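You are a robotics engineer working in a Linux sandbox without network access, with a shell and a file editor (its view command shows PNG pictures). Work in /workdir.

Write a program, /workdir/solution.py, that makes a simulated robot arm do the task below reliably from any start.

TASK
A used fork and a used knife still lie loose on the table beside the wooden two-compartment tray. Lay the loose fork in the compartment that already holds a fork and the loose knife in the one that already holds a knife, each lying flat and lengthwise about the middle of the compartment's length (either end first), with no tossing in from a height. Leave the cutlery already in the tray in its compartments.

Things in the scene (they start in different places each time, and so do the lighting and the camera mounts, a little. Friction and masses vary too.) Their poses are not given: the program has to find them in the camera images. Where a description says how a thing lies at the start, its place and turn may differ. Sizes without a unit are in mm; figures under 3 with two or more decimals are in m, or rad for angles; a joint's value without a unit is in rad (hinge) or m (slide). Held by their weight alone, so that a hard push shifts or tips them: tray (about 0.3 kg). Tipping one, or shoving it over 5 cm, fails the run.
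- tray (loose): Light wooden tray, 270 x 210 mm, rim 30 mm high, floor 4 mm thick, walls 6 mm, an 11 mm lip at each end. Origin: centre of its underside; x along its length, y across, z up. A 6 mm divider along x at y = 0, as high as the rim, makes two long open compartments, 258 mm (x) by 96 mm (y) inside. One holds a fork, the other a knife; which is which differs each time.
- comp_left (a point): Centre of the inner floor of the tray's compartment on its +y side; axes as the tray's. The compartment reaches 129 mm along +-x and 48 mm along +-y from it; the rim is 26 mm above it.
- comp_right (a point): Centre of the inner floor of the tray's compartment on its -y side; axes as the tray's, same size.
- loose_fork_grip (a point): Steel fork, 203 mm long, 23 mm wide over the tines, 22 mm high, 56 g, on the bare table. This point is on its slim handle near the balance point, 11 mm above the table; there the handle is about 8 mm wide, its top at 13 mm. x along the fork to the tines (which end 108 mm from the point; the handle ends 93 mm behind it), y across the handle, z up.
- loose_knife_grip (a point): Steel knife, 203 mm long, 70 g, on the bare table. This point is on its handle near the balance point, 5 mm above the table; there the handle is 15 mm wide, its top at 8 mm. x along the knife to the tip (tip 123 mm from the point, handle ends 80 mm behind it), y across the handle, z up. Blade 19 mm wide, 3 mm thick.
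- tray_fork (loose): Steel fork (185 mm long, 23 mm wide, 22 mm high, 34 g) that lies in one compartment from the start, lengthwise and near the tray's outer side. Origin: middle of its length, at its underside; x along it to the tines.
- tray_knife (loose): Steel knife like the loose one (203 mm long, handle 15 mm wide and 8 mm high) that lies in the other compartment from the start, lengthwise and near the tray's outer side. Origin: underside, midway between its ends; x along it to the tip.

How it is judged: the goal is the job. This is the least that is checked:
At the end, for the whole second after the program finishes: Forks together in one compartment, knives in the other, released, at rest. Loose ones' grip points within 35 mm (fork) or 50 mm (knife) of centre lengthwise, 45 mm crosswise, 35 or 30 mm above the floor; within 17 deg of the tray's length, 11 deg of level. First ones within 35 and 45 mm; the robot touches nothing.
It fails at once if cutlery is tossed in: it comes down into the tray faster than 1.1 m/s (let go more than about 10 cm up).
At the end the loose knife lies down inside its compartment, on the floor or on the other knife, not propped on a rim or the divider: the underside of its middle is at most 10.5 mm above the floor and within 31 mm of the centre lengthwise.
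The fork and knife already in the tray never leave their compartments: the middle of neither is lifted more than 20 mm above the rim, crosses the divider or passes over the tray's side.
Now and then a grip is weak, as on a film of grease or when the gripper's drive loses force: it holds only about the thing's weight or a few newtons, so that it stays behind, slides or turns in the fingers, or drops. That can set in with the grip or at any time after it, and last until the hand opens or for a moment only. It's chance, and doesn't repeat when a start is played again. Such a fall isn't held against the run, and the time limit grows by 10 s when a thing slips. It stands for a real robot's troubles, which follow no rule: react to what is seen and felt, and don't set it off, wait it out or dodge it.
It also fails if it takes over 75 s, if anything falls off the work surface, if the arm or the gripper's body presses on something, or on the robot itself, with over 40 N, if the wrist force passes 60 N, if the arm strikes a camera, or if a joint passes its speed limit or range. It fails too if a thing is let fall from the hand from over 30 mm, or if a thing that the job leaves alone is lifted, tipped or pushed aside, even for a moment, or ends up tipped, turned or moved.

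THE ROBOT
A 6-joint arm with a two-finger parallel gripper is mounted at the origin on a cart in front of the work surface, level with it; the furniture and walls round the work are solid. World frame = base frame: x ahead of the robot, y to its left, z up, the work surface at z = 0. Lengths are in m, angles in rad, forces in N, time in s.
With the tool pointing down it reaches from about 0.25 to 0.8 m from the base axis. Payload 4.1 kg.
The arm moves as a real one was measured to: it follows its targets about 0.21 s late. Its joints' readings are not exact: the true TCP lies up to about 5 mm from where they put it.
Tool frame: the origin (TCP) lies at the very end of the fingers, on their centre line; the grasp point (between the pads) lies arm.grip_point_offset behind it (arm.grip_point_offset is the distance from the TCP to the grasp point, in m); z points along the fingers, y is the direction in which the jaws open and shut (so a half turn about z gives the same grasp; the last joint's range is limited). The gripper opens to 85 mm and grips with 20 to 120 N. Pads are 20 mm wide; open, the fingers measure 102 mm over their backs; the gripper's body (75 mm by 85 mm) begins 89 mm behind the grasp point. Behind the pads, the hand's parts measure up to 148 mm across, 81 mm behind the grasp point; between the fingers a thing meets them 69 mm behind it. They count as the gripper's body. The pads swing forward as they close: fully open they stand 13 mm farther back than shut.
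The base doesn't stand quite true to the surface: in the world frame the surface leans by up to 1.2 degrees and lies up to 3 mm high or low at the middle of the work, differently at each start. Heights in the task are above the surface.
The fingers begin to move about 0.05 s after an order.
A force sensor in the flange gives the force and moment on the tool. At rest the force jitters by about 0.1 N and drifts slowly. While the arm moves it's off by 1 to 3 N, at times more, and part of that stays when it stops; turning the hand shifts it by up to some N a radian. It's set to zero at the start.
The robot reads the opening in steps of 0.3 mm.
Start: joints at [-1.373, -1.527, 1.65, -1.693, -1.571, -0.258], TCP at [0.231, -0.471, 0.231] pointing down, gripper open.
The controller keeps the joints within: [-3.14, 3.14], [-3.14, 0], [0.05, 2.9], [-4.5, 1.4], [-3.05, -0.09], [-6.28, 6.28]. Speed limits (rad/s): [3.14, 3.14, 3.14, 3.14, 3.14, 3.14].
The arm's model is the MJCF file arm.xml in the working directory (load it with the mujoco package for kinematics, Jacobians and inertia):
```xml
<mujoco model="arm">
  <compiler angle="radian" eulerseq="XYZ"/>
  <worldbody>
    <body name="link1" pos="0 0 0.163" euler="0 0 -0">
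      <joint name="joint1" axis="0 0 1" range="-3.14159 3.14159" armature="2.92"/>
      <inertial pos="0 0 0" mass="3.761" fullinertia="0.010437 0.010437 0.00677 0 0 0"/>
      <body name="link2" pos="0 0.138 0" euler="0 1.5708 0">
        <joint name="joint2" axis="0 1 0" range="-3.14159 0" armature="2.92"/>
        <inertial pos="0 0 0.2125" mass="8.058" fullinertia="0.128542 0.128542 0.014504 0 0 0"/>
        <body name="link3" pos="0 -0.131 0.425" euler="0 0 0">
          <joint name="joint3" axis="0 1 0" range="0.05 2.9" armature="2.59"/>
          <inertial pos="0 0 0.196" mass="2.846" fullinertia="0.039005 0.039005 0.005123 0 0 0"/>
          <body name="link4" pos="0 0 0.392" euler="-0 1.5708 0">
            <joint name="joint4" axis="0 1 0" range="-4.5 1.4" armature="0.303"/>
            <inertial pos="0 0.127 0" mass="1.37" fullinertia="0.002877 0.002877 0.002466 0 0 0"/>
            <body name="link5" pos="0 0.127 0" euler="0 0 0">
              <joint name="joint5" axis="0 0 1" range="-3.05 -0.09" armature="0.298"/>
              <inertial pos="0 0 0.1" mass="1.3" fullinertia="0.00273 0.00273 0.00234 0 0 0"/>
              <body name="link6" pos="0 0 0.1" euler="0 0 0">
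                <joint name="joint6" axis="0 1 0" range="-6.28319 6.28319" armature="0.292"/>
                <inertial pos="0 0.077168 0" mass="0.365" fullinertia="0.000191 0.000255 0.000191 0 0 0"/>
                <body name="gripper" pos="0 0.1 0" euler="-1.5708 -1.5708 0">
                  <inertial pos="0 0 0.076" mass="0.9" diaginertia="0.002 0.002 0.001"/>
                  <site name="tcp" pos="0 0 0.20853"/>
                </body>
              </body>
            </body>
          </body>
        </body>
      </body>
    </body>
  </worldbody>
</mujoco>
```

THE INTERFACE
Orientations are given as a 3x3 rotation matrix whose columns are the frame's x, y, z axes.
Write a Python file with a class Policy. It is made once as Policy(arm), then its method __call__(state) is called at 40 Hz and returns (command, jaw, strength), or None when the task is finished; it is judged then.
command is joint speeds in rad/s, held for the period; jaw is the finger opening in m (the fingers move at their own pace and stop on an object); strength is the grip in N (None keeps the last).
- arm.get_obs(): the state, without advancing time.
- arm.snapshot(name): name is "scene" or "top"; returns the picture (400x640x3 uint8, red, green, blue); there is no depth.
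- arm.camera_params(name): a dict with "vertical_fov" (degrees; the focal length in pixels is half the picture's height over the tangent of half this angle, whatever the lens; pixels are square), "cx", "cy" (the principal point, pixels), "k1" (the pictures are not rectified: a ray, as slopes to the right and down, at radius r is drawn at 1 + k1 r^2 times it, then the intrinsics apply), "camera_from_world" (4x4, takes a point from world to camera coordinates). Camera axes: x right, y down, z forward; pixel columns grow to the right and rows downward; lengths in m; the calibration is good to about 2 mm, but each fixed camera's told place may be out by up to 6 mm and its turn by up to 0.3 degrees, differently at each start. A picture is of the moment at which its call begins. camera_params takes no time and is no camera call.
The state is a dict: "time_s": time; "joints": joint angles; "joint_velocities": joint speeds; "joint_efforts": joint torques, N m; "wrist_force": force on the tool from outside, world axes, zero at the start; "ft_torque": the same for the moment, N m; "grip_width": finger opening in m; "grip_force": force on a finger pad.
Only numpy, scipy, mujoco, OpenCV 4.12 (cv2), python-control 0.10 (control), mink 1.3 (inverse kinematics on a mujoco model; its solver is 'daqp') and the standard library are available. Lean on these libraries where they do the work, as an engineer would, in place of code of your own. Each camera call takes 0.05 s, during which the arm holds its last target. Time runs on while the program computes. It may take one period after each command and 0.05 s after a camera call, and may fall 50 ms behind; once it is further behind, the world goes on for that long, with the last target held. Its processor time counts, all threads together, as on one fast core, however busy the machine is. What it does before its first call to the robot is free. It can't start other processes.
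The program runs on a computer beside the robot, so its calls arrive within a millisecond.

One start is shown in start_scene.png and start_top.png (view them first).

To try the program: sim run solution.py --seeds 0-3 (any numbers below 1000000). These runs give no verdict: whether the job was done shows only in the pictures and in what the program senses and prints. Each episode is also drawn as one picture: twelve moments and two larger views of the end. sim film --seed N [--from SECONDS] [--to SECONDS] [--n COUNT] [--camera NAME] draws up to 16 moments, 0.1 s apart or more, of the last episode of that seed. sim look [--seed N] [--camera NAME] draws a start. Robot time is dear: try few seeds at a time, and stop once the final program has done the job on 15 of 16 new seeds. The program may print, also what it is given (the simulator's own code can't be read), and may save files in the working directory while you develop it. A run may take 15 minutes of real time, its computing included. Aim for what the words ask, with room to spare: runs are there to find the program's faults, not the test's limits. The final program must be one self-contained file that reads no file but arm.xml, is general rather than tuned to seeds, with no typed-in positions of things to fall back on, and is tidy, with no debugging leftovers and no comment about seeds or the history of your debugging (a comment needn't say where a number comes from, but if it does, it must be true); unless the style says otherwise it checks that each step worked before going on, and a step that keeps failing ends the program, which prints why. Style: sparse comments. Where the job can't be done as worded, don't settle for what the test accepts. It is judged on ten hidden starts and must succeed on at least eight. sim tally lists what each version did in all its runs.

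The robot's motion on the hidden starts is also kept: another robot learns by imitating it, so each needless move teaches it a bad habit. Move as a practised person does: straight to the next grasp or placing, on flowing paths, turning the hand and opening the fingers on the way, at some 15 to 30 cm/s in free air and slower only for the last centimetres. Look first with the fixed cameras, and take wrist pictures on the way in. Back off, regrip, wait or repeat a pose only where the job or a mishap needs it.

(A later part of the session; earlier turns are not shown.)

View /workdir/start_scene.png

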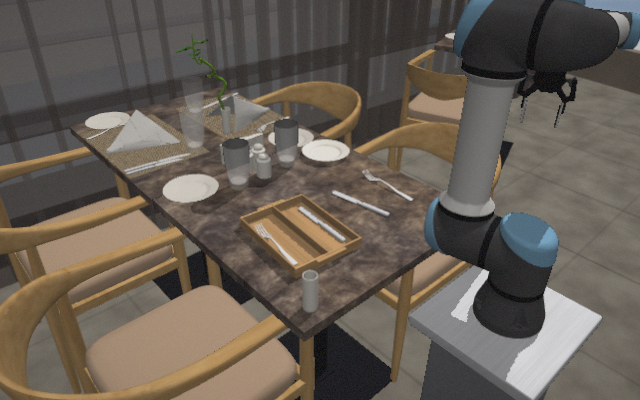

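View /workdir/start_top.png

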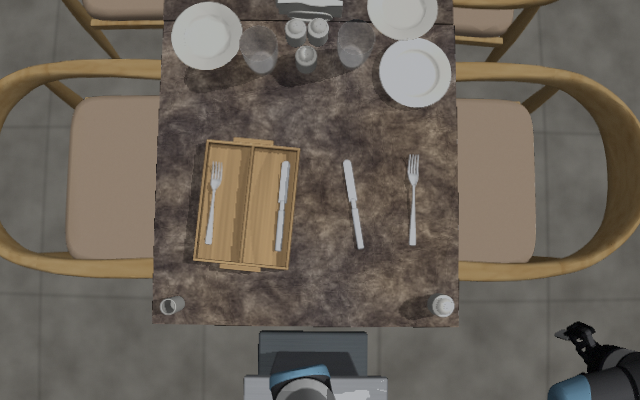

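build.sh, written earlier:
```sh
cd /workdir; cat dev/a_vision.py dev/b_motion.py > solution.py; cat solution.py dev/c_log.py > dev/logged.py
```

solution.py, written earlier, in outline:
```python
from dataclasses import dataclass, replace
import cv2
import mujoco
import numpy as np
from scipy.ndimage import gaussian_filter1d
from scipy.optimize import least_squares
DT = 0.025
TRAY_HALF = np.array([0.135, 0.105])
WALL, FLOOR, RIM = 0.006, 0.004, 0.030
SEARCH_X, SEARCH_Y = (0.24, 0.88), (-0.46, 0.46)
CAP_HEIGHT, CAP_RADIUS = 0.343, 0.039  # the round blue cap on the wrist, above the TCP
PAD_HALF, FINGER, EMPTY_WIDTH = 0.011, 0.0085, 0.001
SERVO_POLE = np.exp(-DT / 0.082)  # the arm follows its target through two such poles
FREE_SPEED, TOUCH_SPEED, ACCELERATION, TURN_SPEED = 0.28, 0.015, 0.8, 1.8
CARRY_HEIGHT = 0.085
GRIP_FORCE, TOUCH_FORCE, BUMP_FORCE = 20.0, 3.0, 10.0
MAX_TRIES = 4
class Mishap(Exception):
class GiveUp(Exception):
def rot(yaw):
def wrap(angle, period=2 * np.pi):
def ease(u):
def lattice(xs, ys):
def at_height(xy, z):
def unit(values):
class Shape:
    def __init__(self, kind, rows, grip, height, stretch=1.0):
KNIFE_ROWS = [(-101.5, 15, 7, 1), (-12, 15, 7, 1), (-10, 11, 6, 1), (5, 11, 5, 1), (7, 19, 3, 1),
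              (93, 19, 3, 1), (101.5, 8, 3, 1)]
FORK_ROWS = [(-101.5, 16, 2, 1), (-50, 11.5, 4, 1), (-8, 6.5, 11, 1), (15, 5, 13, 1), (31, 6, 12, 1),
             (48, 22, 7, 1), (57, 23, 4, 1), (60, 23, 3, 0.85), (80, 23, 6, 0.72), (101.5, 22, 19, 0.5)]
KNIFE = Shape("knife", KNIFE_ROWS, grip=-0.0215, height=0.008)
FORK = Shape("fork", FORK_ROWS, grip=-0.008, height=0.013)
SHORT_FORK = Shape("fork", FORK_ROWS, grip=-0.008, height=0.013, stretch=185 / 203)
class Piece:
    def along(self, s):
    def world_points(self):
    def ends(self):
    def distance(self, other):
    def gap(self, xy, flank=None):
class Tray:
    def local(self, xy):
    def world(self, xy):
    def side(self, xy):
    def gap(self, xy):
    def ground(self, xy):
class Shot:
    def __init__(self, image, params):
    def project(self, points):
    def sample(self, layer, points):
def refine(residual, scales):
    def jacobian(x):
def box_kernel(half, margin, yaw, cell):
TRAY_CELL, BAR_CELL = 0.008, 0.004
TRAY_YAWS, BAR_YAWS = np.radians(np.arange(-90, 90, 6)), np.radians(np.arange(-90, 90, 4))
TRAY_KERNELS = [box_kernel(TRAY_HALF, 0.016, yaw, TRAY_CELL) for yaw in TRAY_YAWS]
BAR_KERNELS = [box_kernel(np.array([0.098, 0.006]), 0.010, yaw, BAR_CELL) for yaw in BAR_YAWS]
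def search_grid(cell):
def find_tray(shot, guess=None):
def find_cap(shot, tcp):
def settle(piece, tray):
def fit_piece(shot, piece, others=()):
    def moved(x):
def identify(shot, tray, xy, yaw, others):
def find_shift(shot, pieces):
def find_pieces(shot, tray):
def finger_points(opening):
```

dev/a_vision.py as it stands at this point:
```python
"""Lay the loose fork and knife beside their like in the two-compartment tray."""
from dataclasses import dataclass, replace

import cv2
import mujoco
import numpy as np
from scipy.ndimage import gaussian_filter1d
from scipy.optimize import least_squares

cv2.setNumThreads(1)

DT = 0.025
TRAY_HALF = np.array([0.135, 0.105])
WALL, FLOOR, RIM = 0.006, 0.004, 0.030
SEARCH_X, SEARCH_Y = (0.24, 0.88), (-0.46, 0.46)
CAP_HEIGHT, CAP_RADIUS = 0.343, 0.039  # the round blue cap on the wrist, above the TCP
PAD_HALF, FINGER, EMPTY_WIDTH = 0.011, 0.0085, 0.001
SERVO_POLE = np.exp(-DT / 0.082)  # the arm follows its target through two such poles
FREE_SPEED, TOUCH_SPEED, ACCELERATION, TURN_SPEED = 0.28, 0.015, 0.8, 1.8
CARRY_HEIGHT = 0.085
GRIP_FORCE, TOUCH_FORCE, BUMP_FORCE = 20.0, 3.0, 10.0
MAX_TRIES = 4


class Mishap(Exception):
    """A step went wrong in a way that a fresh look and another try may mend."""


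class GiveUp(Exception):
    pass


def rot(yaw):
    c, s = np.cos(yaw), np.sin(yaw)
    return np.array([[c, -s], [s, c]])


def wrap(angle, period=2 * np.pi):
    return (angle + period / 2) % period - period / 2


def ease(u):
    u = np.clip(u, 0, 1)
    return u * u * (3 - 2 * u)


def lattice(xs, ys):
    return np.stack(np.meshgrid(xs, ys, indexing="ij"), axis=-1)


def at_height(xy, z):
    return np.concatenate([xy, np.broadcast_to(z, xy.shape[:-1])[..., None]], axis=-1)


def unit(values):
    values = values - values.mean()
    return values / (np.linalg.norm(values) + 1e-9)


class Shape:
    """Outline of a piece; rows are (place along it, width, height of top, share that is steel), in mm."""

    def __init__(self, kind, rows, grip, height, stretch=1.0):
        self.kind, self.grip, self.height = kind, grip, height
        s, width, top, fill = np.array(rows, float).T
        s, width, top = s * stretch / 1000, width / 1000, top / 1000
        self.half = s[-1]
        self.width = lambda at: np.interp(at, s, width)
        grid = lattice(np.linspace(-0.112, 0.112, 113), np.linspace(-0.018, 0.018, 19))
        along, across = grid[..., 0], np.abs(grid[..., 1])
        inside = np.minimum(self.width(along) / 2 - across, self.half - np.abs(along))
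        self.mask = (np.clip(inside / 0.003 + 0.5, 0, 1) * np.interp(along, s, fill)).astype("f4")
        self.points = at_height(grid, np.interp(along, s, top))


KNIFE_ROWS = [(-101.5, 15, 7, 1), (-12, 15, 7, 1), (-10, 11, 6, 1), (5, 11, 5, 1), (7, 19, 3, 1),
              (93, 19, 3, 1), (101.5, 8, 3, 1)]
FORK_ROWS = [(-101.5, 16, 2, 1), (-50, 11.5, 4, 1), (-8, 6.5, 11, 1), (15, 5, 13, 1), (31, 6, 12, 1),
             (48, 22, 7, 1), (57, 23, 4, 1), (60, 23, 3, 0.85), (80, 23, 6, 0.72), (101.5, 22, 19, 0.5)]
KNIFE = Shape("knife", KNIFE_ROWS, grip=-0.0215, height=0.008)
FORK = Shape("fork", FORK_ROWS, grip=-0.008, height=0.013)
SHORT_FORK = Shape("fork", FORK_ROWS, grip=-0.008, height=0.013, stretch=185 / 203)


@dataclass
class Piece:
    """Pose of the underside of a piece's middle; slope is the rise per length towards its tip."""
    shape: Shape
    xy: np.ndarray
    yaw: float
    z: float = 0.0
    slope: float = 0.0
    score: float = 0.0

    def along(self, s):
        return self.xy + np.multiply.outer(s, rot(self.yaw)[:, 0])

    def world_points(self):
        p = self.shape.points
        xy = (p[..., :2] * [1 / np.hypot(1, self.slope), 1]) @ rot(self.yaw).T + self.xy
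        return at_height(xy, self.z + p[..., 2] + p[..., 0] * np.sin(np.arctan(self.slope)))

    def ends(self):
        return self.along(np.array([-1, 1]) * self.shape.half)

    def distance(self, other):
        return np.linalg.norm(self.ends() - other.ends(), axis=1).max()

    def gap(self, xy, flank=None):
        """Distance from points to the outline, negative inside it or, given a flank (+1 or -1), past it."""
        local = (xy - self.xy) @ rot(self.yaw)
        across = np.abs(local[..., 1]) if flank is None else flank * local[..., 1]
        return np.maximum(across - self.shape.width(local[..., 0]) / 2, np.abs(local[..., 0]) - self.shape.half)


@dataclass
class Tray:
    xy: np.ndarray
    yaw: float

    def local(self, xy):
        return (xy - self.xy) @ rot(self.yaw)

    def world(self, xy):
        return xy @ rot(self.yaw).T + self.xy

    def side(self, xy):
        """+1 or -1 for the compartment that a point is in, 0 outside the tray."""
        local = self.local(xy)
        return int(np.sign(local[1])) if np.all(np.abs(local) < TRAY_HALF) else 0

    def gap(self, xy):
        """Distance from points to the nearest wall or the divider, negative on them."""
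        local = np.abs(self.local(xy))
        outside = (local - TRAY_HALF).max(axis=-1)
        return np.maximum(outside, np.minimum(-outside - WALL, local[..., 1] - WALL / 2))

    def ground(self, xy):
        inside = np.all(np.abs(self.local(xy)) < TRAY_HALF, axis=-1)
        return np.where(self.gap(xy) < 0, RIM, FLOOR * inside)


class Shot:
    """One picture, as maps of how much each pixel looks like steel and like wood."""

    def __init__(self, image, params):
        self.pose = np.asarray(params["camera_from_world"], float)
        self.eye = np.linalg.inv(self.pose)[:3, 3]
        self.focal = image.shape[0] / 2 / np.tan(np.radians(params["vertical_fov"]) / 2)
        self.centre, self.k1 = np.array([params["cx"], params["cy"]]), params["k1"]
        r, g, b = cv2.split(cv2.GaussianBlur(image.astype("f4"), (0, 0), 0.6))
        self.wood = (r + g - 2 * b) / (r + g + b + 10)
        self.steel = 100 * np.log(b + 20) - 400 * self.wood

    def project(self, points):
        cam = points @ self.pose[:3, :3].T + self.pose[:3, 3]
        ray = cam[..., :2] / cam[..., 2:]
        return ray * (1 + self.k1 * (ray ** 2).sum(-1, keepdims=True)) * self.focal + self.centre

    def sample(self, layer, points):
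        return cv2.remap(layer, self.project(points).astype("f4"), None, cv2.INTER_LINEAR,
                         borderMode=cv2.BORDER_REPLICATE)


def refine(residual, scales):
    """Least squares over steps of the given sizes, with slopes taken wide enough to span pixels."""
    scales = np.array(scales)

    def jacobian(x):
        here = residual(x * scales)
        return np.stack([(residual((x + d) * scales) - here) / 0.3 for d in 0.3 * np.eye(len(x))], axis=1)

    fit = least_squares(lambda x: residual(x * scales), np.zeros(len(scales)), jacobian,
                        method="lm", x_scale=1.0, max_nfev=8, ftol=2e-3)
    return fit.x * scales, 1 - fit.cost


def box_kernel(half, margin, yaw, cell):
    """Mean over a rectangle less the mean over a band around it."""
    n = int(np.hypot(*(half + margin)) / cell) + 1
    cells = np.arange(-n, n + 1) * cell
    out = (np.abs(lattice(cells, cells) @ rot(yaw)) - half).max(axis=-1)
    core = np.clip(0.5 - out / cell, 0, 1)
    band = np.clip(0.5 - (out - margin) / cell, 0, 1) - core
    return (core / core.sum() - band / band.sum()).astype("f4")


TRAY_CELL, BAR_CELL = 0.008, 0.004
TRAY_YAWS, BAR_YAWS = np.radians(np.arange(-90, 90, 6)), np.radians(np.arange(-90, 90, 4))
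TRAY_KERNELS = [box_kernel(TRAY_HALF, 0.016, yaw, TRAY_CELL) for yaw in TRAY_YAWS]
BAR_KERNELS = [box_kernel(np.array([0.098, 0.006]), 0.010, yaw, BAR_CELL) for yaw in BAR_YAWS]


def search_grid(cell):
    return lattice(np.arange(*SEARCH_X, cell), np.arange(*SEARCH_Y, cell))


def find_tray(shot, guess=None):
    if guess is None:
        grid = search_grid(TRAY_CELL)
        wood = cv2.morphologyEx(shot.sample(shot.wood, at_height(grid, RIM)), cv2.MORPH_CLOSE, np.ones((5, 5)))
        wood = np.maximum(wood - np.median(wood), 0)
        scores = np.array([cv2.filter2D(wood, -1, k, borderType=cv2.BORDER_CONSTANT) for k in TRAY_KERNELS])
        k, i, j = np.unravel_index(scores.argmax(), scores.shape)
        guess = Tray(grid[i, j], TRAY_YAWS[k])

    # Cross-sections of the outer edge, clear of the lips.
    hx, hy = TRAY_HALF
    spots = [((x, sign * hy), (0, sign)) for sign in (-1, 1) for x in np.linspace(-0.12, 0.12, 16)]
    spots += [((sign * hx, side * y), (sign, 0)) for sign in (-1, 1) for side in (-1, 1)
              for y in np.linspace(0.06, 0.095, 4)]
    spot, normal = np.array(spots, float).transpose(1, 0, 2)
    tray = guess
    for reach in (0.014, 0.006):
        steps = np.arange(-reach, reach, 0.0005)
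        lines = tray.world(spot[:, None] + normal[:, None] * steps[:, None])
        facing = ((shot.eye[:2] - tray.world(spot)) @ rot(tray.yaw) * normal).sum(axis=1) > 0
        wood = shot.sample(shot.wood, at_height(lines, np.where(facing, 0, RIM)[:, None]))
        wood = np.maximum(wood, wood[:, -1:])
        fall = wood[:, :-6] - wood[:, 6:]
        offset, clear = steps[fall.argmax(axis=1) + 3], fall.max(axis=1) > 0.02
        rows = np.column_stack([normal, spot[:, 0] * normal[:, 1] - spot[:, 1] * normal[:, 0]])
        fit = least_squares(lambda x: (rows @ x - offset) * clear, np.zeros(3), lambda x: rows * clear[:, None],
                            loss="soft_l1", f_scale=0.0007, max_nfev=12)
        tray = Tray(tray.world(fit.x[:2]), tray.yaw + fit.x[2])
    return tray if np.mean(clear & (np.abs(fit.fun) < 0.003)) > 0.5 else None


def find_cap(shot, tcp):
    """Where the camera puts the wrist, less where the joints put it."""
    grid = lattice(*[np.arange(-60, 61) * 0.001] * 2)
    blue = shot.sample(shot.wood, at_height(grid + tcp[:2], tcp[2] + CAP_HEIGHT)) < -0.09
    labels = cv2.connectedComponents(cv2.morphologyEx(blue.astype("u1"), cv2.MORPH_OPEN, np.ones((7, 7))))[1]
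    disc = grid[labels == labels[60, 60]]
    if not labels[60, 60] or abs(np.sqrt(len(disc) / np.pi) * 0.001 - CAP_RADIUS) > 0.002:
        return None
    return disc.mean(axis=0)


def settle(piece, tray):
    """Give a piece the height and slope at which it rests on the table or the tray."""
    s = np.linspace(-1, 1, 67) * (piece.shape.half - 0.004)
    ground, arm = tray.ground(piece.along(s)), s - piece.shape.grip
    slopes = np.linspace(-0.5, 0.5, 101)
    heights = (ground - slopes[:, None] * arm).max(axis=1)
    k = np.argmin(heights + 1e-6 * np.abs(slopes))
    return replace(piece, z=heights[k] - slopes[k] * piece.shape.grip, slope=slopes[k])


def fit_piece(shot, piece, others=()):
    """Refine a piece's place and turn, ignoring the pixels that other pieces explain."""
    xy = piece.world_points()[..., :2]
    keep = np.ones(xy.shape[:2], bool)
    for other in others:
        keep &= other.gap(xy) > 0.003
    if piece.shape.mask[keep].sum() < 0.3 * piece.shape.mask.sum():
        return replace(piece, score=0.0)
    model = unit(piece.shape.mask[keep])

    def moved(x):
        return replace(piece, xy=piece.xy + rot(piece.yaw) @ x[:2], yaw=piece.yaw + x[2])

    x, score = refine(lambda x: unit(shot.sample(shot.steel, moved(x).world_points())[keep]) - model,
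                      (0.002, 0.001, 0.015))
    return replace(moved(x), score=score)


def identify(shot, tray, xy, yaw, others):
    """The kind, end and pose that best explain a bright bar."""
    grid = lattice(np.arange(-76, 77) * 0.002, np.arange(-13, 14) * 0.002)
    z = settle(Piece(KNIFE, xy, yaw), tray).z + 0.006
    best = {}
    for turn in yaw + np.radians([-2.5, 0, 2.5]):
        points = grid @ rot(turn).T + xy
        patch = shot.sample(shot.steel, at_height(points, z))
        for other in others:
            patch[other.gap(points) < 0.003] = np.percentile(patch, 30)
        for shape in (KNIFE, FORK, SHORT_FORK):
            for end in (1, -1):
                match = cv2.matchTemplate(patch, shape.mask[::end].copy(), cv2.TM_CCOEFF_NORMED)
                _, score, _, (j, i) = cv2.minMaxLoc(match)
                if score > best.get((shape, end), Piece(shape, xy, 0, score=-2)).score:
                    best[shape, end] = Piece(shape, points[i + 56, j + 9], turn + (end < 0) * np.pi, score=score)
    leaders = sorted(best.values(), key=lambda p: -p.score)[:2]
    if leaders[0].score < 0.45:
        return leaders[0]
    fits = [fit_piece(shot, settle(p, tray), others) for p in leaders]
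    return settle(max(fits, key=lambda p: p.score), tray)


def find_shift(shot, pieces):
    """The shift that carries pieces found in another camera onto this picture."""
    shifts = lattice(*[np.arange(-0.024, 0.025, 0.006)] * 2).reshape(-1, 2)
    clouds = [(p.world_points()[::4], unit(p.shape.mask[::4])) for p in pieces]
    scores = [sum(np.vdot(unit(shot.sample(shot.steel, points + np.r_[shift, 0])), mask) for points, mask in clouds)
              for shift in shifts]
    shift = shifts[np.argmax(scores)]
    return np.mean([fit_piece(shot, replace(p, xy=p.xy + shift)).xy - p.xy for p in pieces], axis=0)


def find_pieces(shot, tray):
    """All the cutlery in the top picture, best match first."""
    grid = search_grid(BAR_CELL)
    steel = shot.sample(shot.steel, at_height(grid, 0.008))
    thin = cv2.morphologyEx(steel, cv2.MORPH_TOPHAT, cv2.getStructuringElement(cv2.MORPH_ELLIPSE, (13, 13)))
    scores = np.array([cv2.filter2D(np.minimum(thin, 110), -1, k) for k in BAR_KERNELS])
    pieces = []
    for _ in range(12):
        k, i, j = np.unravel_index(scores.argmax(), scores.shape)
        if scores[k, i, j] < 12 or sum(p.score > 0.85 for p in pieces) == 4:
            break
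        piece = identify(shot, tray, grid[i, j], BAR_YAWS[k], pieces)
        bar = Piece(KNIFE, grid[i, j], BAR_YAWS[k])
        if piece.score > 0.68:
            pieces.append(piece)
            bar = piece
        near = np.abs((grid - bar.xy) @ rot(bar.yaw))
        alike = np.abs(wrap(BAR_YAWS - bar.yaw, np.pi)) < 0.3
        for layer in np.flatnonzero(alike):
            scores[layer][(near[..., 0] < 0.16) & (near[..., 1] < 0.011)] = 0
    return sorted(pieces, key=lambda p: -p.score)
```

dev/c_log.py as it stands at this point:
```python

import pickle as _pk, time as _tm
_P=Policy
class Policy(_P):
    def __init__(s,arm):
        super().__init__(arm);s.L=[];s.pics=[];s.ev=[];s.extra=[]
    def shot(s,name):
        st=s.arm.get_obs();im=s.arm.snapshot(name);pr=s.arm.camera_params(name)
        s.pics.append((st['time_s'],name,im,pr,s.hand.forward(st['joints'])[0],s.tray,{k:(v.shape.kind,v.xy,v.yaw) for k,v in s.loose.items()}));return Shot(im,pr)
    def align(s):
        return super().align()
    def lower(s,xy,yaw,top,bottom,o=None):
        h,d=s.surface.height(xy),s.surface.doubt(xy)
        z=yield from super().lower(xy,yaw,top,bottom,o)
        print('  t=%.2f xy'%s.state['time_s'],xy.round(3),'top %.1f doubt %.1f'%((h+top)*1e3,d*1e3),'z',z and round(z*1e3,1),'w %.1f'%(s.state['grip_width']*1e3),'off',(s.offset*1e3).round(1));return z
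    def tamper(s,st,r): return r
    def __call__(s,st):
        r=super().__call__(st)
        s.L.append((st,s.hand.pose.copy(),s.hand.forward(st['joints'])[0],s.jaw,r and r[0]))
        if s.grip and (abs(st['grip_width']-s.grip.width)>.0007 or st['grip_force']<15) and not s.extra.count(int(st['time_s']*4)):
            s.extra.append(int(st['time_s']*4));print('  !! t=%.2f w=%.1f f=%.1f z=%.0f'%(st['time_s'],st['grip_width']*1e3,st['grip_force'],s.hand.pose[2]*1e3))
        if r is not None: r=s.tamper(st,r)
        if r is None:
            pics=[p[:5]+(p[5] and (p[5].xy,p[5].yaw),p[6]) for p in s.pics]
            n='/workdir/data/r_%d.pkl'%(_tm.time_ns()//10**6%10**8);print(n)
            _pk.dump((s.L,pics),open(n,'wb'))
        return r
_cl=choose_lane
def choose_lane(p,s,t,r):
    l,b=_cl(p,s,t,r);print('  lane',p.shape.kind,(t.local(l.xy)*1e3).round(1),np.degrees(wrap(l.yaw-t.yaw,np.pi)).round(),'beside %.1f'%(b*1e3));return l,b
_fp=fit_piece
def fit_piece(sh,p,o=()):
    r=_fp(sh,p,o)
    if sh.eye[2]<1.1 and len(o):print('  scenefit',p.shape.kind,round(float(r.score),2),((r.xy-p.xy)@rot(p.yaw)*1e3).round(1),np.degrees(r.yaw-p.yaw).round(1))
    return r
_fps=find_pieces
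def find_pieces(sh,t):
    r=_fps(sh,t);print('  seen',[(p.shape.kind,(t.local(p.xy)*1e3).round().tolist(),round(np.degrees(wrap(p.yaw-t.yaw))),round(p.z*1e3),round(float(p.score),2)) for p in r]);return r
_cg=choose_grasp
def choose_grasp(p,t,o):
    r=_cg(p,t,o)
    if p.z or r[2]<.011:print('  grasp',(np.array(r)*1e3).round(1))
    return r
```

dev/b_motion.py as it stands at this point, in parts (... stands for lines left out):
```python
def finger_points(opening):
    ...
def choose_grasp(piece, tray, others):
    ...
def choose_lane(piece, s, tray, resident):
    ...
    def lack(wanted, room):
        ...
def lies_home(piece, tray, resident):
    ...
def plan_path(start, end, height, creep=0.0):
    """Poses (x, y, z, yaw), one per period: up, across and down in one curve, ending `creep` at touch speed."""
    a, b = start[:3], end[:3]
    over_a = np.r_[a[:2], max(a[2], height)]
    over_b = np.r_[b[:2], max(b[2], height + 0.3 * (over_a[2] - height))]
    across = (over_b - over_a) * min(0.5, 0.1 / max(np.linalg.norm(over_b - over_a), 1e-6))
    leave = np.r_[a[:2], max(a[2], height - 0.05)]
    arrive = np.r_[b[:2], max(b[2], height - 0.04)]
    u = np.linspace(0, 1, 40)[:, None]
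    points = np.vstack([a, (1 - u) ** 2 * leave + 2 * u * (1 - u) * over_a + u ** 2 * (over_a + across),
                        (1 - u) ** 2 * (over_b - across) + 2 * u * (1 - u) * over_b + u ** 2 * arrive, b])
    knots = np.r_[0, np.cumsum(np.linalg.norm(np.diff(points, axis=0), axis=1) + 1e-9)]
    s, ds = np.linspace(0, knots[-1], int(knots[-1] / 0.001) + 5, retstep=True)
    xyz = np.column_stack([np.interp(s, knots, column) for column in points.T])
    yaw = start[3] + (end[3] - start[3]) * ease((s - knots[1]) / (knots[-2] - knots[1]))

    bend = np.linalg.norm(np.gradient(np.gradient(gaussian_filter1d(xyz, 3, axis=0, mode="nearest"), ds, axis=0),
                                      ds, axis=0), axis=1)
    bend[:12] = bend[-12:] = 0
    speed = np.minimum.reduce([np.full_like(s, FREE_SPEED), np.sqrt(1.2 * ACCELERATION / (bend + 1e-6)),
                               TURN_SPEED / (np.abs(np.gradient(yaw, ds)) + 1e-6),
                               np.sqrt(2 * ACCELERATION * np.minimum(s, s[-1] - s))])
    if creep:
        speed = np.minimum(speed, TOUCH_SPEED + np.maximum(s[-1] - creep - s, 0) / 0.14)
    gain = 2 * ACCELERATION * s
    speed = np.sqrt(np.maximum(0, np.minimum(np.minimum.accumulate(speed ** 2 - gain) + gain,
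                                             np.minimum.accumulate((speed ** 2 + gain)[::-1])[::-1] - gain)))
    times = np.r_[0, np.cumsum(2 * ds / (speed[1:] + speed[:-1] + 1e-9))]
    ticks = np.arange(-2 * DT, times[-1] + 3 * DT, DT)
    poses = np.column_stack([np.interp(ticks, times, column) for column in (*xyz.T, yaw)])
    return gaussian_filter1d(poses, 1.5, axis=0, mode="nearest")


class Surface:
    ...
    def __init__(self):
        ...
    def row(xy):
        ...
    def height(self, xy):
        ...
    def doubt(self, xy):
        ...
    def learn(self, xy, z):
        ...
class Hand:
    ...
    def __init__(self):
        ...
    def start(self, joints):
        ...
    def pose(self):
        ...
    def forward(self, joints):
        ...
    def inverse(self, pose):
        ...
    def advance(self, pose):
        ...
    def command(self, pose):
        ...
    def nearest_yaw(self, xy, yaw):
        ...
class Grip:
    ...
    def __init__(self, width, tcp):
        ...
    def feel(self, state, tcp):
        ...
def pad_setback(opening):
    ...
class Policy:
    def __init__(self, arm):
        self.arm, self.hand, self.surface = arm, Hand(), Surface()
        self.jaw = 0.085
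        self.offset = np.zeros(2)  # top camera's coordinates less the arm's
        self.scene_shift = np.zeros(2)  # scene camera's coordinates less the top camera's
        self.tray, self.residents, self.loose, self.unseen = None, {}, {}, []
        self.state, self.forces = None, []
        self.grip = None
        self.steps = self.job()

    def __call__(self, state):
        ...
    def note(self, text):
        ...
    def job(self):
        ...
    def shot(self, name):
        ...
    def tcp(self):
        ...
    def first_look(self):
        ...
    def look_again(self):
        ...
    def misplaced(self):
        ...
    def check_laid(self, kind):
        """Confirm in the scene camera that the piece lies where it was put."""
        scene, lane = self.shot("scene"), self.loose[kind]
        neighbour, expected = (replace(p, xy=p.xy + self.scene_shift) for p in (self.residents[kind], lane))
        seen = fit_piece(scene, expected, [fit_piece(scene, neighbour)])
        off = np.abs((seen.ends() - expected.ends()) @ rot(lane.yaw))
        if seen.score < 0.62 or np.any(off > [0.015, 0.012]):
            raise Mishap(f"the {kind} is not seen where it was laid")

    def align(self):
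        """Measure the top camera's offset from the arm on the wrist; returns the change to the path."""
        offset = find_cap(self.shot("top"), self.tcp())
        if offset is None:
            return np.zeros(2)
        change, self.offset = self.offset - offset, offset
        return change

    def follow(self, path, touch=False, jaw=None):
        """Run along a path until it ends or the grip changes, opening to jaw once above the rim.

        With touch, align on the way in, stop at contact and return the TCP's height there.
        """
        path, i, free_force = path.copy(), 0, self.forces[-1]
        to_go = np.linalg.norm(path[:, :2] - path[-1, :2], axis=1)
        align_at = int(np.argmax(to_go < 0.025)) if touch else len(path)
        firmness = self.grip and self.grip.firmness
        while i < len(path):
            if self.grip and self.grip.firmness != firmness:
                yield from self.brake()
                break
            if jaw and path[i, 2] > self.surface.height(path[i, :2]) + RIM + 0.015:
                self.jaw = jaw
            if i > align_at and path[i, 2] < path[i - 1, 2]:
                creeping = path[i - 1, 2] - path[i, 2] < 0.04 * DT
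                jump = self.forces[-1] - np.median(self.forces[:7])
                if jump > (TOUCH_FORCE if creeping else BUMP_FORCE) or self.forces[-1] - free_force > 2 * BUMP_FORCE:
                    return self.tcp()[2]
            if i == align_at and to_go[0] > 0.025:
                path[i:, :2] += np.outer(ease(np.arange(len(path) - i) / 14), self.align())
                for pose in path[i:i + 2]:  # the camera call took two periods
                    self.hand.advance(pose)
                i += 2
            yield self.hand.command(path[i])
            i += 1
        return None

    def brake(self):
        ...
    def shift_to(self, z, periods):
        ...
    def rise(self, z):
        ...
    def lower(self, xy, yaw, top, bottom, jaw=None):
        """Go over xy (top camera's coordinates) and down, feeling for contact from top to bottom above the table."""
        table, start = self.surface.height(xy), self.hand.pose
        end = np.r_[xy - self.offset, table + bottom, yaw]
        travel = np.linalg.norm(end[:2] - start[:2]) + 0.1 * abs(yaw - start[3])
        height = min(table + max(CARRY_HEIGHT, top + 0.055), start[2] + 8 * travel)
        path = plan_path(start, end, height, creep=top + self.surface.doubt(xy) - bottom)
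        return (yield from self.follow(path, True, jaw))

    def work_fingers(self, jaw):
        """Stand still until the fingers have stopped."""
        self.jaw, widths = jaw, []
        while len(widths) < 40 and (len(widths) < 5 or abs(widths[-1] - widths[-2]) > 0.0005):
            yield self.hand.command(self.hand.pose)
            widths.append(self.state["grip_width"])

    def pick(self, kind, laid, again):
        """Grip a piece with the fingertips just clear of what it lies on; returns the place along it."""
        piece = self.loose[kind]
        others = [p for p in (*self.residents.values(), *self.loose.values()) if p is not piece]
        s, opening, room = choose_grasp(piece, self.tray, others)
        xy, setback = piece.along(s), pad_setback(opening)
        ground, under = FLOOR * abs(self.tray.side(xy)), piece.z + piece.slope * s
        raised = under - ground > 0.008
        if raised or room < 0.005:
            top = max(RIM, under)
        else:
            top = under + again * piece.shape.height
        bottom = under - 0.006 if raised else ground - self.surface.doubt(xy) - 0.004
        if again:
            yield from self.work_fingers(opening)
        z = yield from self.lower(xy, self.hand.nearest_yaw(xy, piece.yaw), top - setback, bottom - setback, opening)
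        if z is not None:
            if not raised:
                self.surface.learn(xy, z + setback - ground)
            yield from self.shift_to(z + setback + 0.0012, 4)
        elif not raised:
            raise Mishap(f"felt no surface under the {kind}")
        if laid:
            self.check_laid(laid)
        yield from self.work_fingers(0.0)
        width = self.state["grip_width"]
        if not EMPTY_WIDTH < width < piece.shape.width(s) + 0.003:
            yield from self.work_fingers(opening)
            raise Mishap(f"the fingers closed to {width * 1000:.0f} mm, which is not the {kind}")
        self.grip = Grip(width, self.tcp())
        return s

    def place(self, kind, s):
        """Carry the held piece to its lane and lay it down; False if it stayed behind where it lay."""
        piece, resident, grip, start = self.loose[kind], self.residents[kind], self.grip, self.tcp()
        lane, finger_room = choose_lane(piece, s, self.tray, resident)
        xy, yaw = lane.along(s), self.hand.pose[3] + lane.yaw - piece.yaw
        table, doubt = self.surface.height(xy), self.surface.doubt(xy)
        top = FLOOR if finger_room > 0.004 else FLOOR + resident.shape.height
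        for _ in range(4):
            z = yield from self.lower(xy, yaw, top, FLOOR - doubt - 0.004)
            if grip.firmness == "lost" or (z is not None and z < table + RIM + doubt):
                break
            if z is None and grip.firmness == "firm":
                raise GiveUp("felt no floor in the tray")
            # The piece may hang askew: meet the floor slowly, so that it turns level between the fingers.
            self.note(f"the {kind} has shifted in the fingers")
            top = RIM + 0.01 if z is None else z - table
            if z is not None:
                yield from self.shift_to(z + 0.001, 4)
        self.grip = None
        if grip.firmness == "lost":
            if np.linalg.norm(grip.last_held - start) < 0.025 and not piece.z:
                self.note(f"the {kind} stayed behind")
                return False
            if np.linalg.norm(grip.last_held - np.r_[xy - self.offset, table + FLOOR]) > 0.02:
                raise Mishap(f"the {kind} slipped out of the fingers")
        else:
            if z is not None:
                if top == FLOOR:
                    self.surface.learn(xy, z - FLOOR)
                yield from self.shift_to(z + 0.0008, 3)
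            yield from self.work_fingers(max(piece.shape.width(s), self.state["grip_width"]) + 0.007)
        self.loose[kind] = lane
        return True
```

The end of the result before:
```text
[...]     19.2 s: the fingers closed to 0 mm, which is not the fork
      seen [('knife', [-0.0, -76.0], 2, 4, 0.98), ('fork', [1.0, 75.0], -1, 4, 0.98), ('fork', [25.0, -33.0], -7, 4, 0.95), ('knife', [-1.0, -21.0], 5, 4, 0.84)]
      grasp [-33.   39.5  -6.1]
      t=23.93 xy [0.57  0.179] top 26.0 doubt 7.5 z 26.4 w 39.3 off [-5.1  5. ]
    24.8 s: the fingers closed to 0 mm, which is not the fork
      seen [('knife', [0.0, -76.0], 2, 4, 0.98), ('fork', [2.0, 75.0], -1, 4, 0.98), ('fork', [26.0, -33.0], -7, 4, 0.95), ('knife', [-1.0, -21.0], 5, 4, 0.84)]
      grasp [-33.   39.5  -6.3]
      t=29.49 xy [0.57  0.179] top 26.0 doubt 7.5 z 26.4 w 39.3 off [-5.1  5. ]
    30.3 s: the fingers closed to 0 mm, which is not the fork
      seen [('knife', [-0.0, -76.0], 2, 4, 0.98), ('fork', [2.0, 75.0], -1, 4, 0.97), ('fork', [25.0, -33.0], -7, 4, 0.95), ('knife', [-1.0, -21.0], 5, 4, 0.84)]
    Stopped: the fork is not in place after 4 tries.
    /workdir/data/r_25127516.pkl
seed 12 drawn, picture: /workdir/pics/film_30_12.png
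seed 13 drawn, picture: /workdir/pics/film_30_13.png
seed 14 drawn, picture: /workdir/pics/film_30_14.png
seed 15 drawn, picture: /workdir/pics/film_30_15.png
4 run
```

```bash
cd /workdir; cat > dev/v.py <<'E'
import sys,pickle,numpy as np,cv2,glob
sys.path.insert(0,'.')
import solution as S
L,P=pickle.load(open('data/r_25127516.pkl','rb'))
print([(round(p[0],1),p[1]) for p in P])
O=[]
for p in P:
    if p[1]=='top' and 1<p[0]<17:
        O.append(cv2.resize(p[2][90:310,150:480,::-1],None,fx=2,fy=2,interpolation=cv2.INTER_CUBIC))
L,P=pickle.load(open('data/r_25110829.pkl','rb'))
O=O[:2]+O[-3:]+[cv2.resize(p[2][160:270,220:385,::-1],None,fx=4,fy=4,interpolation=cv2.INTER_CUBIC) for p in P if p[1]=='scene'][1:2]
cv2.imwrite('pics/r.png',np.vstack([np.hstack(O[:3]),np.hstack(O[3:])]))
for f in sorted(glob.glob('data/r_*')):
    L,P=pickle.load(open(f,'rb'));o=[]
    for p in P:
        if p[1]=='top' and p[4][2]<.15:
            s=S.Shot(p[2],p[3]);g=S.lattice(*[np.arange(-60,61)*.001]*2);w=s.sample(s.wood,S.at_height(g+p[4][:2],p[4][2]+.343));r=np.linalg.norm(g,axis=-1)
            o.append('%.3f/%.3f/%.3f%s'%(np.percentile(w[r<.025],98),np.median(w[r<.025]),np.percentile(w[r>.052],3),'' if S.find_cap(s,p[4]) is not None else ' MISS'))
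    print(o[:4])
E
python dev/v.py
```

View /workdir/pics/r.png

```text
[(0.0, 'top'), (0.3, 'scene'), (1.9, 'top'), (6.2, 'top'), (8.6, 'top'), (10.4, 'top'), (15.6, 'top'), (17.2, 'top'), (21.2, 'top'), (22.8, 'top'), (26.8, 'top'), (28.4, 'top'), (32.3, 'top')]
['-0.158/-0.165/-0.045', '-0.154/-0.160/-0.066', '-0.148/-0.153/-0.059', '-0.158/-0.163/-0.069']
['-0.162/-0.166/-0.024', '-0.141/-0.145/-0.035', '-0.159/-0.162/-0.031', '-0.148/-0.152/-0.028']
['-0.164/-0.171/-0.032', '-0.146/-0.150/-0.043', '-0.158/-0.161/-0.035', '-0.149/-0.151/-0.043']
['-0.141/-0.144/-0.031', '-0.140/-0.143/-0.035', '-0.139/-0.142/-0.041', '-0.143/-0.146/-0.045']
['-0.169/-0.174/-0.055', '-0.169/-0.174/-0.076', '-0.158/-0.163/-0.063', '-0.164/-0.168/-0.071']
['-0.145/-0.151/-0.060', '-0.121/-0.127/-0.064', '-0.122/-0.126/-0.065', '-0.120/-0.126/-0.058']
['-0.127/-0.133/-0.039', '-0.104/-0.108/-0.048', '-0.114/-0.121/-0.047', '-0.122/-0.130/-0.046']
['-0.134/-0.143/-0.039', '-0.108/-0.110/-0.023', '-0.111/-0.115/-0.046', '-0.115/-0.119/-0.052']
['-0.122/-0.128/-0.018', '-0.111/-0.115/-0.028', '-0.111/-0.113/-0.030', '-0.111/-0.114/-0.030']
['-0.151/-0.154/-0.030', '-0.138/-0.144/-0.032', '-0.132/-0.135/-0.040', '-0.145/-0.151/-0.035']
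['-0.138/-0.143/-0.038', '-0.147/-0.154/-0.009', '-0.147/-0.152/-0.027', '-0.146/-0.150/-0.022']
['-0.172/-0.180/-0.060', '-0.174/-0.179/-0.067', '-0.177/-0.181/-0.051', '-0.172/-0.177/-0.064']
['-0.154/-0.158/-0.057', '-0.160/-0.164/-0.074', '-0.151/-0.156/-0.068']
['-0.147/-0.150/-0.039', '-0.152/-0.158/-0.019', '-0.146/-0.150/-0.054', '-0.149/-0.153/-0.020']
['-0.151/-0.155/-0.050', '-0.153/-0.160/-0.057', '-0.155/-0.162/-0.060', '-0.154/-0.160/-0.052']
['-0.075/-0.079/-0.016 MISS', '-0.101/-0.108/-0.008', '-0.087/-0.094/-0.029 MISS', '-0.101/-0.118/-0.016']
```

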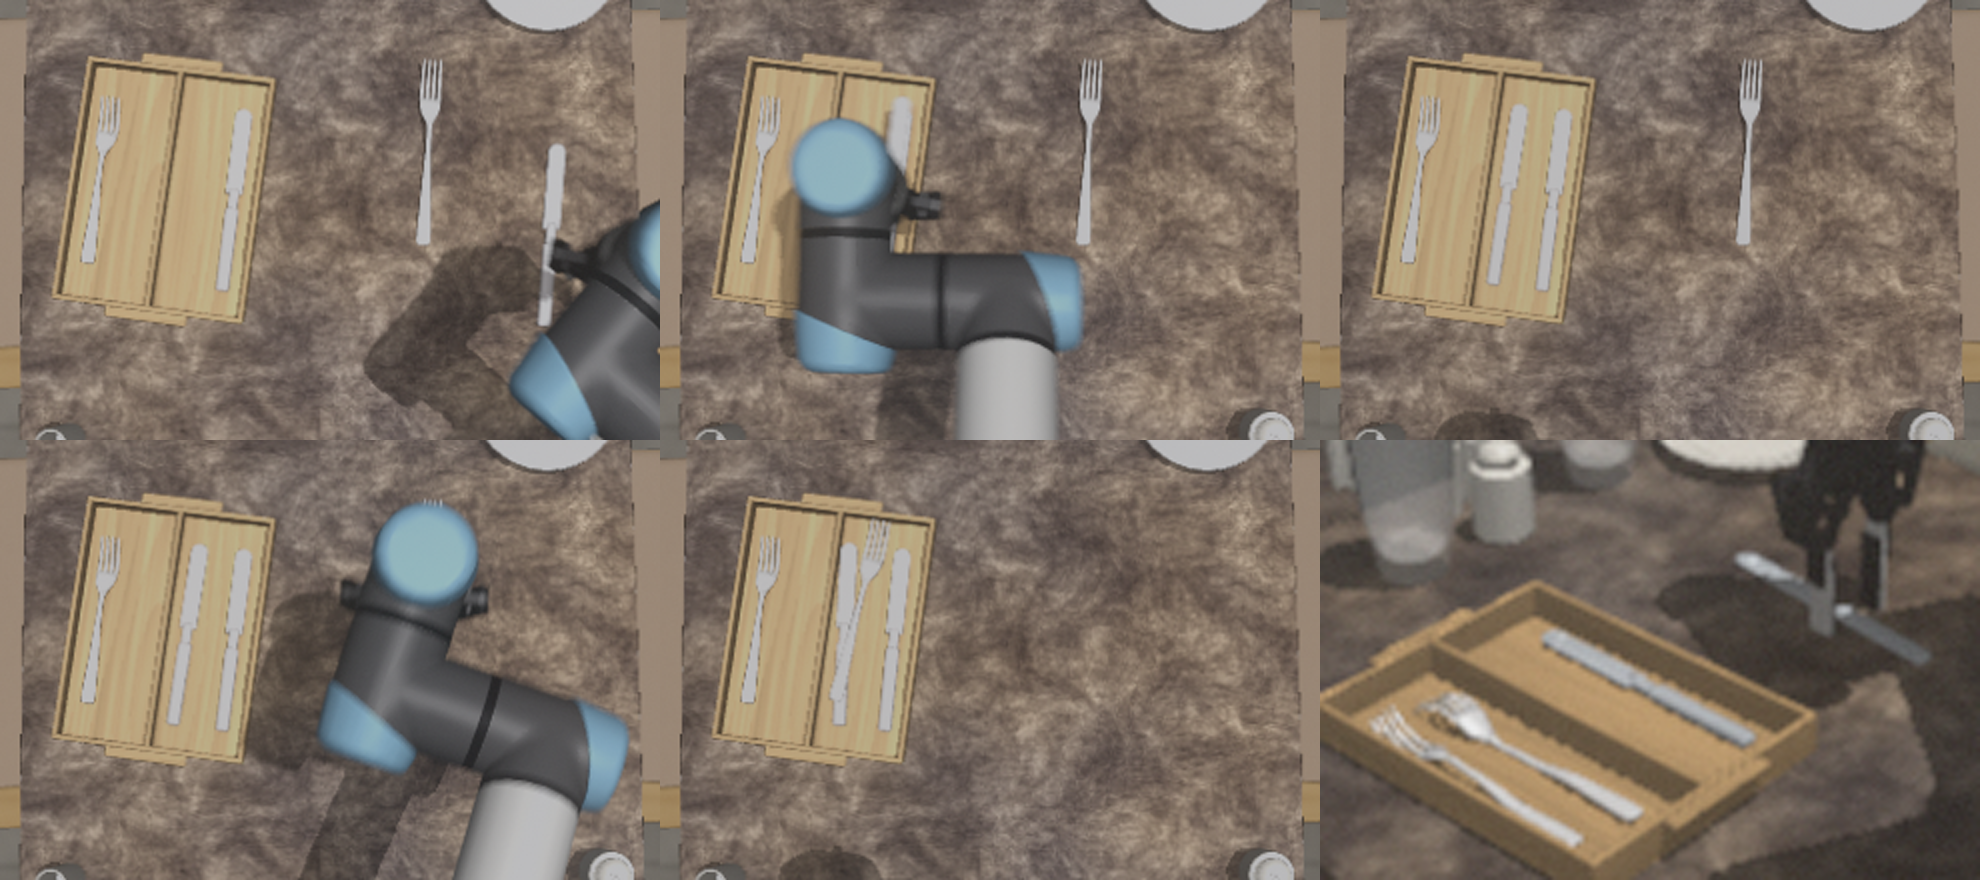

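```bash
cd /workdir; python - <<'E'
p='/workdir/dev/a_vision.py';s=open(p).read()
s=s.replace('''        self.steel = 100''','''        self.cyan = (g + b - 2 * r) / (r + g + b + 30)
        self.steel = 100''').replace("looks like steel and like wood","looks like wood, steel and the arm's blue caps")
s=s.replace('''    blue = shot.sample(shot.wood, at_height(grid + tcp[:2], tcp[2] + CAP_HEIGHT)) < -0.09
''','''    cyan = shot.sample(shot.cyan, at_height(grid + tcp[:2], tcp[2] + CAP_HEIGHT))
    blue = cyan > 0.6 * np.median(cyan[45:76, 45:76])
''')
s=s.replace("CARRY_HEIGHT = 0.085","CARRY_HEIGHT = 0.075")
s=s.replace("def __init__(self, kind, rows, grip, height, stretch=1.0):","def __init__(self, kind, rows, grip, handle, height, stretch=1.0):").replace("self.kind, self.grip, self.height = kind, grip, height","self.kind, self.grip, self.handle, self.height = kind, grip, handle, height")
s=s.replace("grip=-0.0215,","grip=-0.0215, handle=(-0.07, -0.015),").replace("grip=-0.008,","grip=-0.008, handle=(-0.06, 0.023),")
open(p,'w').write(s)
p='/workdir/dev/b_motion.py';s=open(p).read()
a=s.index("def choose_grasp");b=s.index("def choose_lane")
s=s[:a]+'''def choose_grasp(piece, tray, others, misses):
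    """Place along the handle and finger opening that leave most room, near the balance point, and that room."""
    shape, best = piece.shape, None
    places = shape.grip + np.arange(-10, 7) * 0.005
    for s in places[(places > shape.handle[0]) & (places < shape.handle[1])]:
        xy, under = piece.along(s), piece.z + piece.slope * s
        drawback = 0.06 * abs(s - shape.grip) + 0.005 * sum(np.linalg.norm(xy - miss) < 0.012 for miss in misses)
        for play in (0.015, 0.012, 0.009, 0.006, 0.004):
            opening = shape.width(s) + 2 * play
            span = lattice([-PAD_HALF, 0, PAD_HALF], np.linspace(-1, 1, 15) * (opening / 2 + FINGER))
            span = span @ rot(piece.yaw).T + xy
            wall = tray.gap(span).min() if under < RIM - 0.002 else play
            beside = min([other.gap(span).min() for other in others if other.z + 0.02 > under], default=play)
            room = min(play, wall, beside)
            # With no room at all, a finger may rest on a neighbour, but the jaws must be too narrow to take it in.
            merit = min(room, 0.010) + 0.03 * room if beside > 0 else -0.3 * play
            merit += 5 * min(wall - 0.003, 0) - drawback
            if best is None or merit > best[0]:
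                best = merit, s, opening, room
    return best[1:]


'''+s[b:]
s=s.replace("height - 0.05)]","height - 0.045)]").replace("height - 0.04)]","height - 0.035)]").replace("top + 0.055","top + 0.05")
s=s.replace("seen.score < 0.62","seen.score < 0.55")
s=s.replace("choose_grasp(piece, self.tray, others)","choose_grasp(piece, self.tray, others, self.misses)")
s=s.replace("        self.grip = None\n        self.steps","        self.grip, self.misses = None, []\n        self.steps")
s=s.replace("        self.scene_shift = np.zeros(2)  #","        self.aligned = False\n        self.scene_shift = np.zeros(2)  #")
s=s.replace("change, self.offset = self.offset - offset, offset","change, self.offset, self.aligned = self.offset - offset, offset, True")
s=s.replace('''With touch, align on the way in, stop''','''With touch, align on the way in if not yet done, stop''')
s=s.replace("align_at","near").replace("if i == near and to_go[0] > 0.025:","if i == near and not self.aligned:")
s=s.replace('''        """Stand still until the fingers have stopped."""
        self.jaw, widths = jaw, []
        while len(widths) < 40 and (len(widths) < 5 or abs(widths[-1] - widths[-2]) > 0.0005):
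            yield self.hand.command(self.hand.pose)
            widths.append(self.state["grip_width"])
''','''        """Stand still until the fingers have stopped, using the pause for a sharp picture of the wrist."""
        self.jaw = jaw
        for _ in range(2):
            yield self.hand.command(self.hand.pose)
        self.align()
        for _ in range(40):
            before = self.arm.get_obs()["grip_width"]
            yield self.hand.command(self.hand.pose)
            if abs(self.state["grip_width"] - before) < 0.0005:
                return
''')
s=s.replace('''            yield from self.work_fingers(opening)
            raise Mishap(f"the fingers''','''            self.misses.append(xy)
            yield from self.work_fingers(opening)
            raise Mishap(f"the fingers''')
open(p,'w').write(s)
p='/workdir/dev/c_log.py';s=open(p).read()
s=s.replace("def choose_grasp(p,t,o):\n    r=_cg(p,t,o)","def choose_grasp(p,t,o,m):\n    r=_cg(p,t,o,m)")
s=s.replace("    def tamper(s,st,r): return r\n","""    def tamper(s,st,r): return r
    def job(s):
        yield from super().job()
        print('  job end %.1f'%s.state['time_s'])
        lanes=dict(s.loose);res=dict(s.residents);tr=s.tray
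        yield from s.look_again()
        for k in lanes:print('  RESULT',k,'err',((tr.local(s.loose[k].ends())-tr.local(lanes[k].ends()))*1e3).round(1).tolist(),'resident moved %.1f'%(res[k].distance(s.residents[k])*1e3),'tray %.1f'%(np.linalg.norm(tr.xy-s.tray.xy)*1e3),lies_home(s.loose[k],s.tray,s.residents[k]))
""")
s=s.replace("return super().align()","r=super().align();s.offs.append((s.offset*1e3).round(1).tolist());return r").replace("s.extra=[]","s.extra=[];s.offs=[]").replace("print(n)","print(n,s.offs)")
open(p,'w').write(s)
E
sh dev/build.sh; python dev/v.py | grep -c MISS; python - <<'E'
import sys,pickle,numpy as np,glob,time
import solution as S
L,P=pickle.load(open('data/r_25127516.pkl','rb'));p=P[6];s=S.Shot(p[2],p[3]);tr=S.find_tray(s);ps=S.find_pieces(s,tr)
t=time.process_time();print(ps[2].shape.kind,S.choose_grasp(ps[2],tr,ps[:2]+ps[3:],[]),time.process_time()-t)
for f in sorted(glob.glob('data/p_*')):
    L,P=pickle.load(open(f,'rb'));print([(S.find_cap(S.Shot(*P[n]['top']),P[n]['tcp'][0])*1e3).round(1).tolist() for n in('closed','over','open','end')])
E
sim run dev/logged.py --seeds 16-21 | grep -vE "seen|drawn"
```

```text
0
fork (np.float64(-0.008), np.float64(0.014499999999999999), np.float64(-0.009449049913853954)) 0.007741270000000133
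[[-0.4, -0.6], [-1.4, -0.2], [-1.6, -0.4], [-0.4, 0.0]]
[[4.5, 3.9], [2.5, 3.9], [2.4, 3.7], [1.8, 3.8]]
seed 16: ran (17.2 s, 0.4 s of it while the program computed)
  peaks (forces smoothed over 0.04 s; joint_speed as a share of its limit): {'wrist_N': 27.42, 'joint_speed': 0.32}
  printed:
      t=3.67 xy [ 0.462 -0.   ] top -1.1 doubt 9.0 z 0.2 w 36.6 off [-5.9  0.5]
      lane fork [  0. -34.] 0.0 beside 25.9
      t=6.32 xy [0.595 0.143] top 5.0 doubt 6.6 z 4.3 w 5.4 off [-5.4 -0.6]
      t=8.94 xy [ 0.647 -0.1  ] top -1.5 doubt 6.6 z -1.2 w 45.1 off [-5.6 -0.7]
      scenefit fork 0.92 [-0.7 -1. ] 1.2
      lane knife [-10.  72.] 6.0 beside -0.4
      t=12.59 xy [0.619 0.25 ] top 12.1 doubt 4.5 z 3.0 w 12.9 off [-3.4 -0.2]
      scenefit knife 0.9 [-0.   1.4] 1.0
      job end 13.7
      RESULT fork err [[-0.5, -3.1], [-0.5, 1.2]] resident moved 0.0 tray 0.1 True
      RESULT knife err [[-3.8, -1.9], [-3.9, -1.1]] resident moved 24.4 tray 0.1 True
    Done: both pieces lie in their compartments.
    /workdir/data/r_25241854.pkl [[-5.9, 0.5], [-5.4, -0.6], [-5.6, -0.7], [-3.4, -0.2], [-5.0, -0.6]]
seed 17: ran (16.25 s, 0.42 s of it while the program computed)
  peaks (forces smoothed over 0.04 s; joint_speed as a share of its limit): {'wrist_N': 19.2, 'joint_speed': 0.25}
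  printed:
      t=3.77 xy [ 0.553 -0.227] top -2.2 doubt 10.8 z -6.9 w 45.1 off [-5.1  6.1]
      lane knife [ -0. -38.] 0.0 beside 16.5
      t=6.84 xy [0.567 0.13 ] top 2.4 doubt 8.6 z 6.1 w 12.9 off [-4.8  6.1]
      t=9.12 xy [ 0.615 -0.058] top -2.5 doubt 3.3 z -3.0 w 36.6 off [-7.   5.4]
      scenefit knife 0.94 [-1.4  0.7] -0.6
      lane fork [-0. 34.] 0.0 beside 26.4
      t=11.84 xy [0.584 0.202] top 6.9 doubt 3.7 z 7.0 w 5.4 off [-6.3  6.2]
      scenefit fork 0.89 [0.2 0. ] 0.0
      job end 12.9
      RESULT fork err [[-0.9, 0.2], [-0.9, 0.5]] resident moved 0.0 tray 0.1 True
      RESULT knife err [[-0.9, -0.7], [-0.9, 1.1]] resident moved 0.0 tray 0.1 True
    Done: both pieces lie in their compartments.
    /workdir/data/r_25236935.pkl [[-5.1, 6.1], [-4.8, 6.1], [-7.0, 5.4], [-6.3, 6.2], [-6.7, 6.1]]
seed 18: ran (16.85 s, 0.42 s of it while the program computed)
  peaks (forces smoothed over 0.04 s; joint_speed as a share of its limit): {'wrist_N': 25.78, 'joint_speed': 0.25}
  printed:
      t=3.45 xy [ 0.491 -0.229] top -2.2 doubt 11.0 z -4.2 w 45.1 off [1.9 9. ]
      lane knife [-10. -73.] -4.0 beside 0.3
      t=6.83 xy [0.631 0.053] top 11.2 doubt 7.7 z 6.3 w 13.2 off [2.3 9.6]
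      t=9.15 xy [ 0.644 -0.165] top -2.6 doubt 5.6 z -0.5 w 36.6 off [-0.3  7.3]
      scenefit knife 0.93 [-0.6  0.3] 0.2
      lane fork [-0. 34.] 0.0 beside 20.3
      t=12.32 xy [0.641 0.161] top 5.3 doubt 8.5 z 6.3 w 5.8 off [1. 9.]
      scenefit fork 0.86 [ 5.6 -0.3] -0.4
      job end 13.4
      RESULT fork err [[-2.0, 2.0], [-1.9, -2.5]] resident moved 0.0 tray 0.1 True
      RESULT knife err [[-1.9, -1.3], [-1.8, -1.1]] resident moved 2.2 tray 0.1 True
    Done: both pieces lie in their compartments.
    /workdir/data/r_25241337.pkl [[1.9, 9.0], [2.3, 9.6], [-0.3, 7.3], [1.0, 9.0], [-0.5, 7.1]]
seed 19: ran (16.94 s, 0.47 s of it while the program computed)
  peaks (forces smoothed over 0.04 s; joint_speed as a share of its limit): {'wrist_N': 20.28, 'joint_speed': 0.25}
  printed:
      t=3.79 xy [ 0.553 -0.207] top -1.1 doubt 10.4 z -5.5 w 36.6 off [2.2 9.8]
      lane fork [-0. 34.] 0.0 beside 26.8
      t=7.47 xy [0.557 0.253] top 3.2 doubt 11.1 z 5.7 w 5.4 off [ 3.4 10.9]
      t=10.07 xy [ 0.563 -0.051] top -4.4 doubt 2.8 z -4.8 w 45.1 off [0.3 8.8]
      scenefit fork 0.95 [-3.2 -1.3] 0.8
      lane knife [  0. -38.] 0.0 beside 13.5
      t=12.69 xy [0.535 0.183] top 4.6 doubt 3.1 z 4.2 w 12.9 off [ 1.6 10.1]
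      scenefit knife 0.9 [-0.9  0.5] -0.9
      job end 13.8
      RESULT fork err [[-4.0, -2.8], [-4.0, 1.1]] resident moved 0.0 tray 0.1 True
      RESULT knife err [[-1.9, -1.5], [-1.9, 1.2]] resident moved 0.0 tray 0.1 True
    Done: both pieces lie in their compartments.
    /workdir/data/r_25240958.pkl [[2.2, 9.8], [3.4, 10.9], [0.3, 8.8], [1.6, 10.1], [0.2, 8.6]]
seed 20: ran (16.32 s, 0.42 s of it while the program computed)
  peaks (forces smoothed over 0.04 s; joint_speed as a share of its limit): {'wrist_N': 23.02, 'joint_speed': 0.26}
  printed:
      t=3.21 xy [ 0.478 -0.233] top -2.2 doubt 11.1 z -1.0 w 45.1 off [-1.8 -5. ]
      lane knife [ -0. -38.] 0.0 beside 14.5
      t=6.73 xy [0.522 0.138] top 4.4 doubt 8.8 z 2.2 w 12.9 off [-1.6 -5.2]
      t=9.13 xy [ 0.501 -0.092] top -1.0 doubt 2.8 z -1.3 w 36.6 off [-4.5 -2.9]
      scenefit knife 0.89 [-6.7  2.5] -1.9
      lane fork [ 0. 34.] 0.0 beside 23.8
      t=12.06 xy [0.535 0.211] top 1.8 doubt 3.8 z 0.9 w 5.4 off [-2.4 -2.2]
      scenefit fork 0.89 [-5.3 -1. ] 0.4
      job end 13.2
      RESULT fork err [[-5.0, -3.8], [-5.0, 0.8]] resident moved 0.0 tray 0.1 True
      RESULT knife err [[-2.7, 0.0], [-2.7, 3.1]] resident moved 0.7 tray 0.1 True
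    Done: both pieces lie in their compartments.
    /workdir/data/r_25254251.pkl [[-1.8, -5.0], [-1.6, -5.2], [-4.5, -2.9], [-2.4, -2.2], [-4.3, -2.5]]
seed 21: ran (19.28 s, 0.41 s of it while the program computed)
  peaks (forces smoothed over 0.04 s; joint_speed as a share of its limit): {'wrist_N': 20.22, 'joint_speed': 0.25}
  printed:
      t=3.24 xy [ 0.52  -0.201] top -1.1 doubt 10.4 z 1.3 w 36.6 off [2.7 6.7]
      lane fork [ 0. 34.] 0.0 beside 28.0
      !! t=3.84 w=6.8 f=6.8 z=13
      !! t=4.02 w=0.3 f=0.0 z=19
      t=4.04 xy [0.592 0.233] top 4.5 doubt 10.7 z None w 0.0 off [3.7 7.1]
    4.0 s: the fork stayed behind
      t=5.97 xy [ 0.52  -0.201] top 14.1 doubt 3.4 z 1.4 w 36.6 off [3.4 7.2]
      lane fork [ 0. 34.] 0.0 beside 28.0
      t=9.82 xy [0.592 0.233] top 4.5 doubt 10.7 z 2.6 w 5.4 off [3.6 7.1]
      t=12.39 xy [ 0.511 -0.053] top -1.0 doubt 2.7 z -0.8 w 45.1 off [2.7 8.9]
      scenefit fork 0.92 [-2.5  2.6] 1.2
      lane knife [  0. -38.] 0.0 beside 14.7
      t=14.94 xy [0.569 0.163] top 3.4 doubt 2.9 z 3.1 w 12.9 off [1.8 7.6]
      scenefit knife 0.94 [0.6 1.8] 0.3
      job end 16.1
      RESULT fork err [[-2.9, 1.4], [-2.9, 3.7]] resident moved 0.0 tray 0.1 True
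      RESULT knife err [[-0.0, 1.5], [-0.1, 2.9]] resident moved 0.1 tray 0.1 True
    Done: both pieces lie in their compartments.
    /workdir/data/r_25266112.pkl [[2.7, 6.7], [3.7, 7.1], [3.4, 7.2], [3.6, 7.1], [2.7, 8.9], [1.8, 7.6], [2.1, 7.6]]
6 run
```

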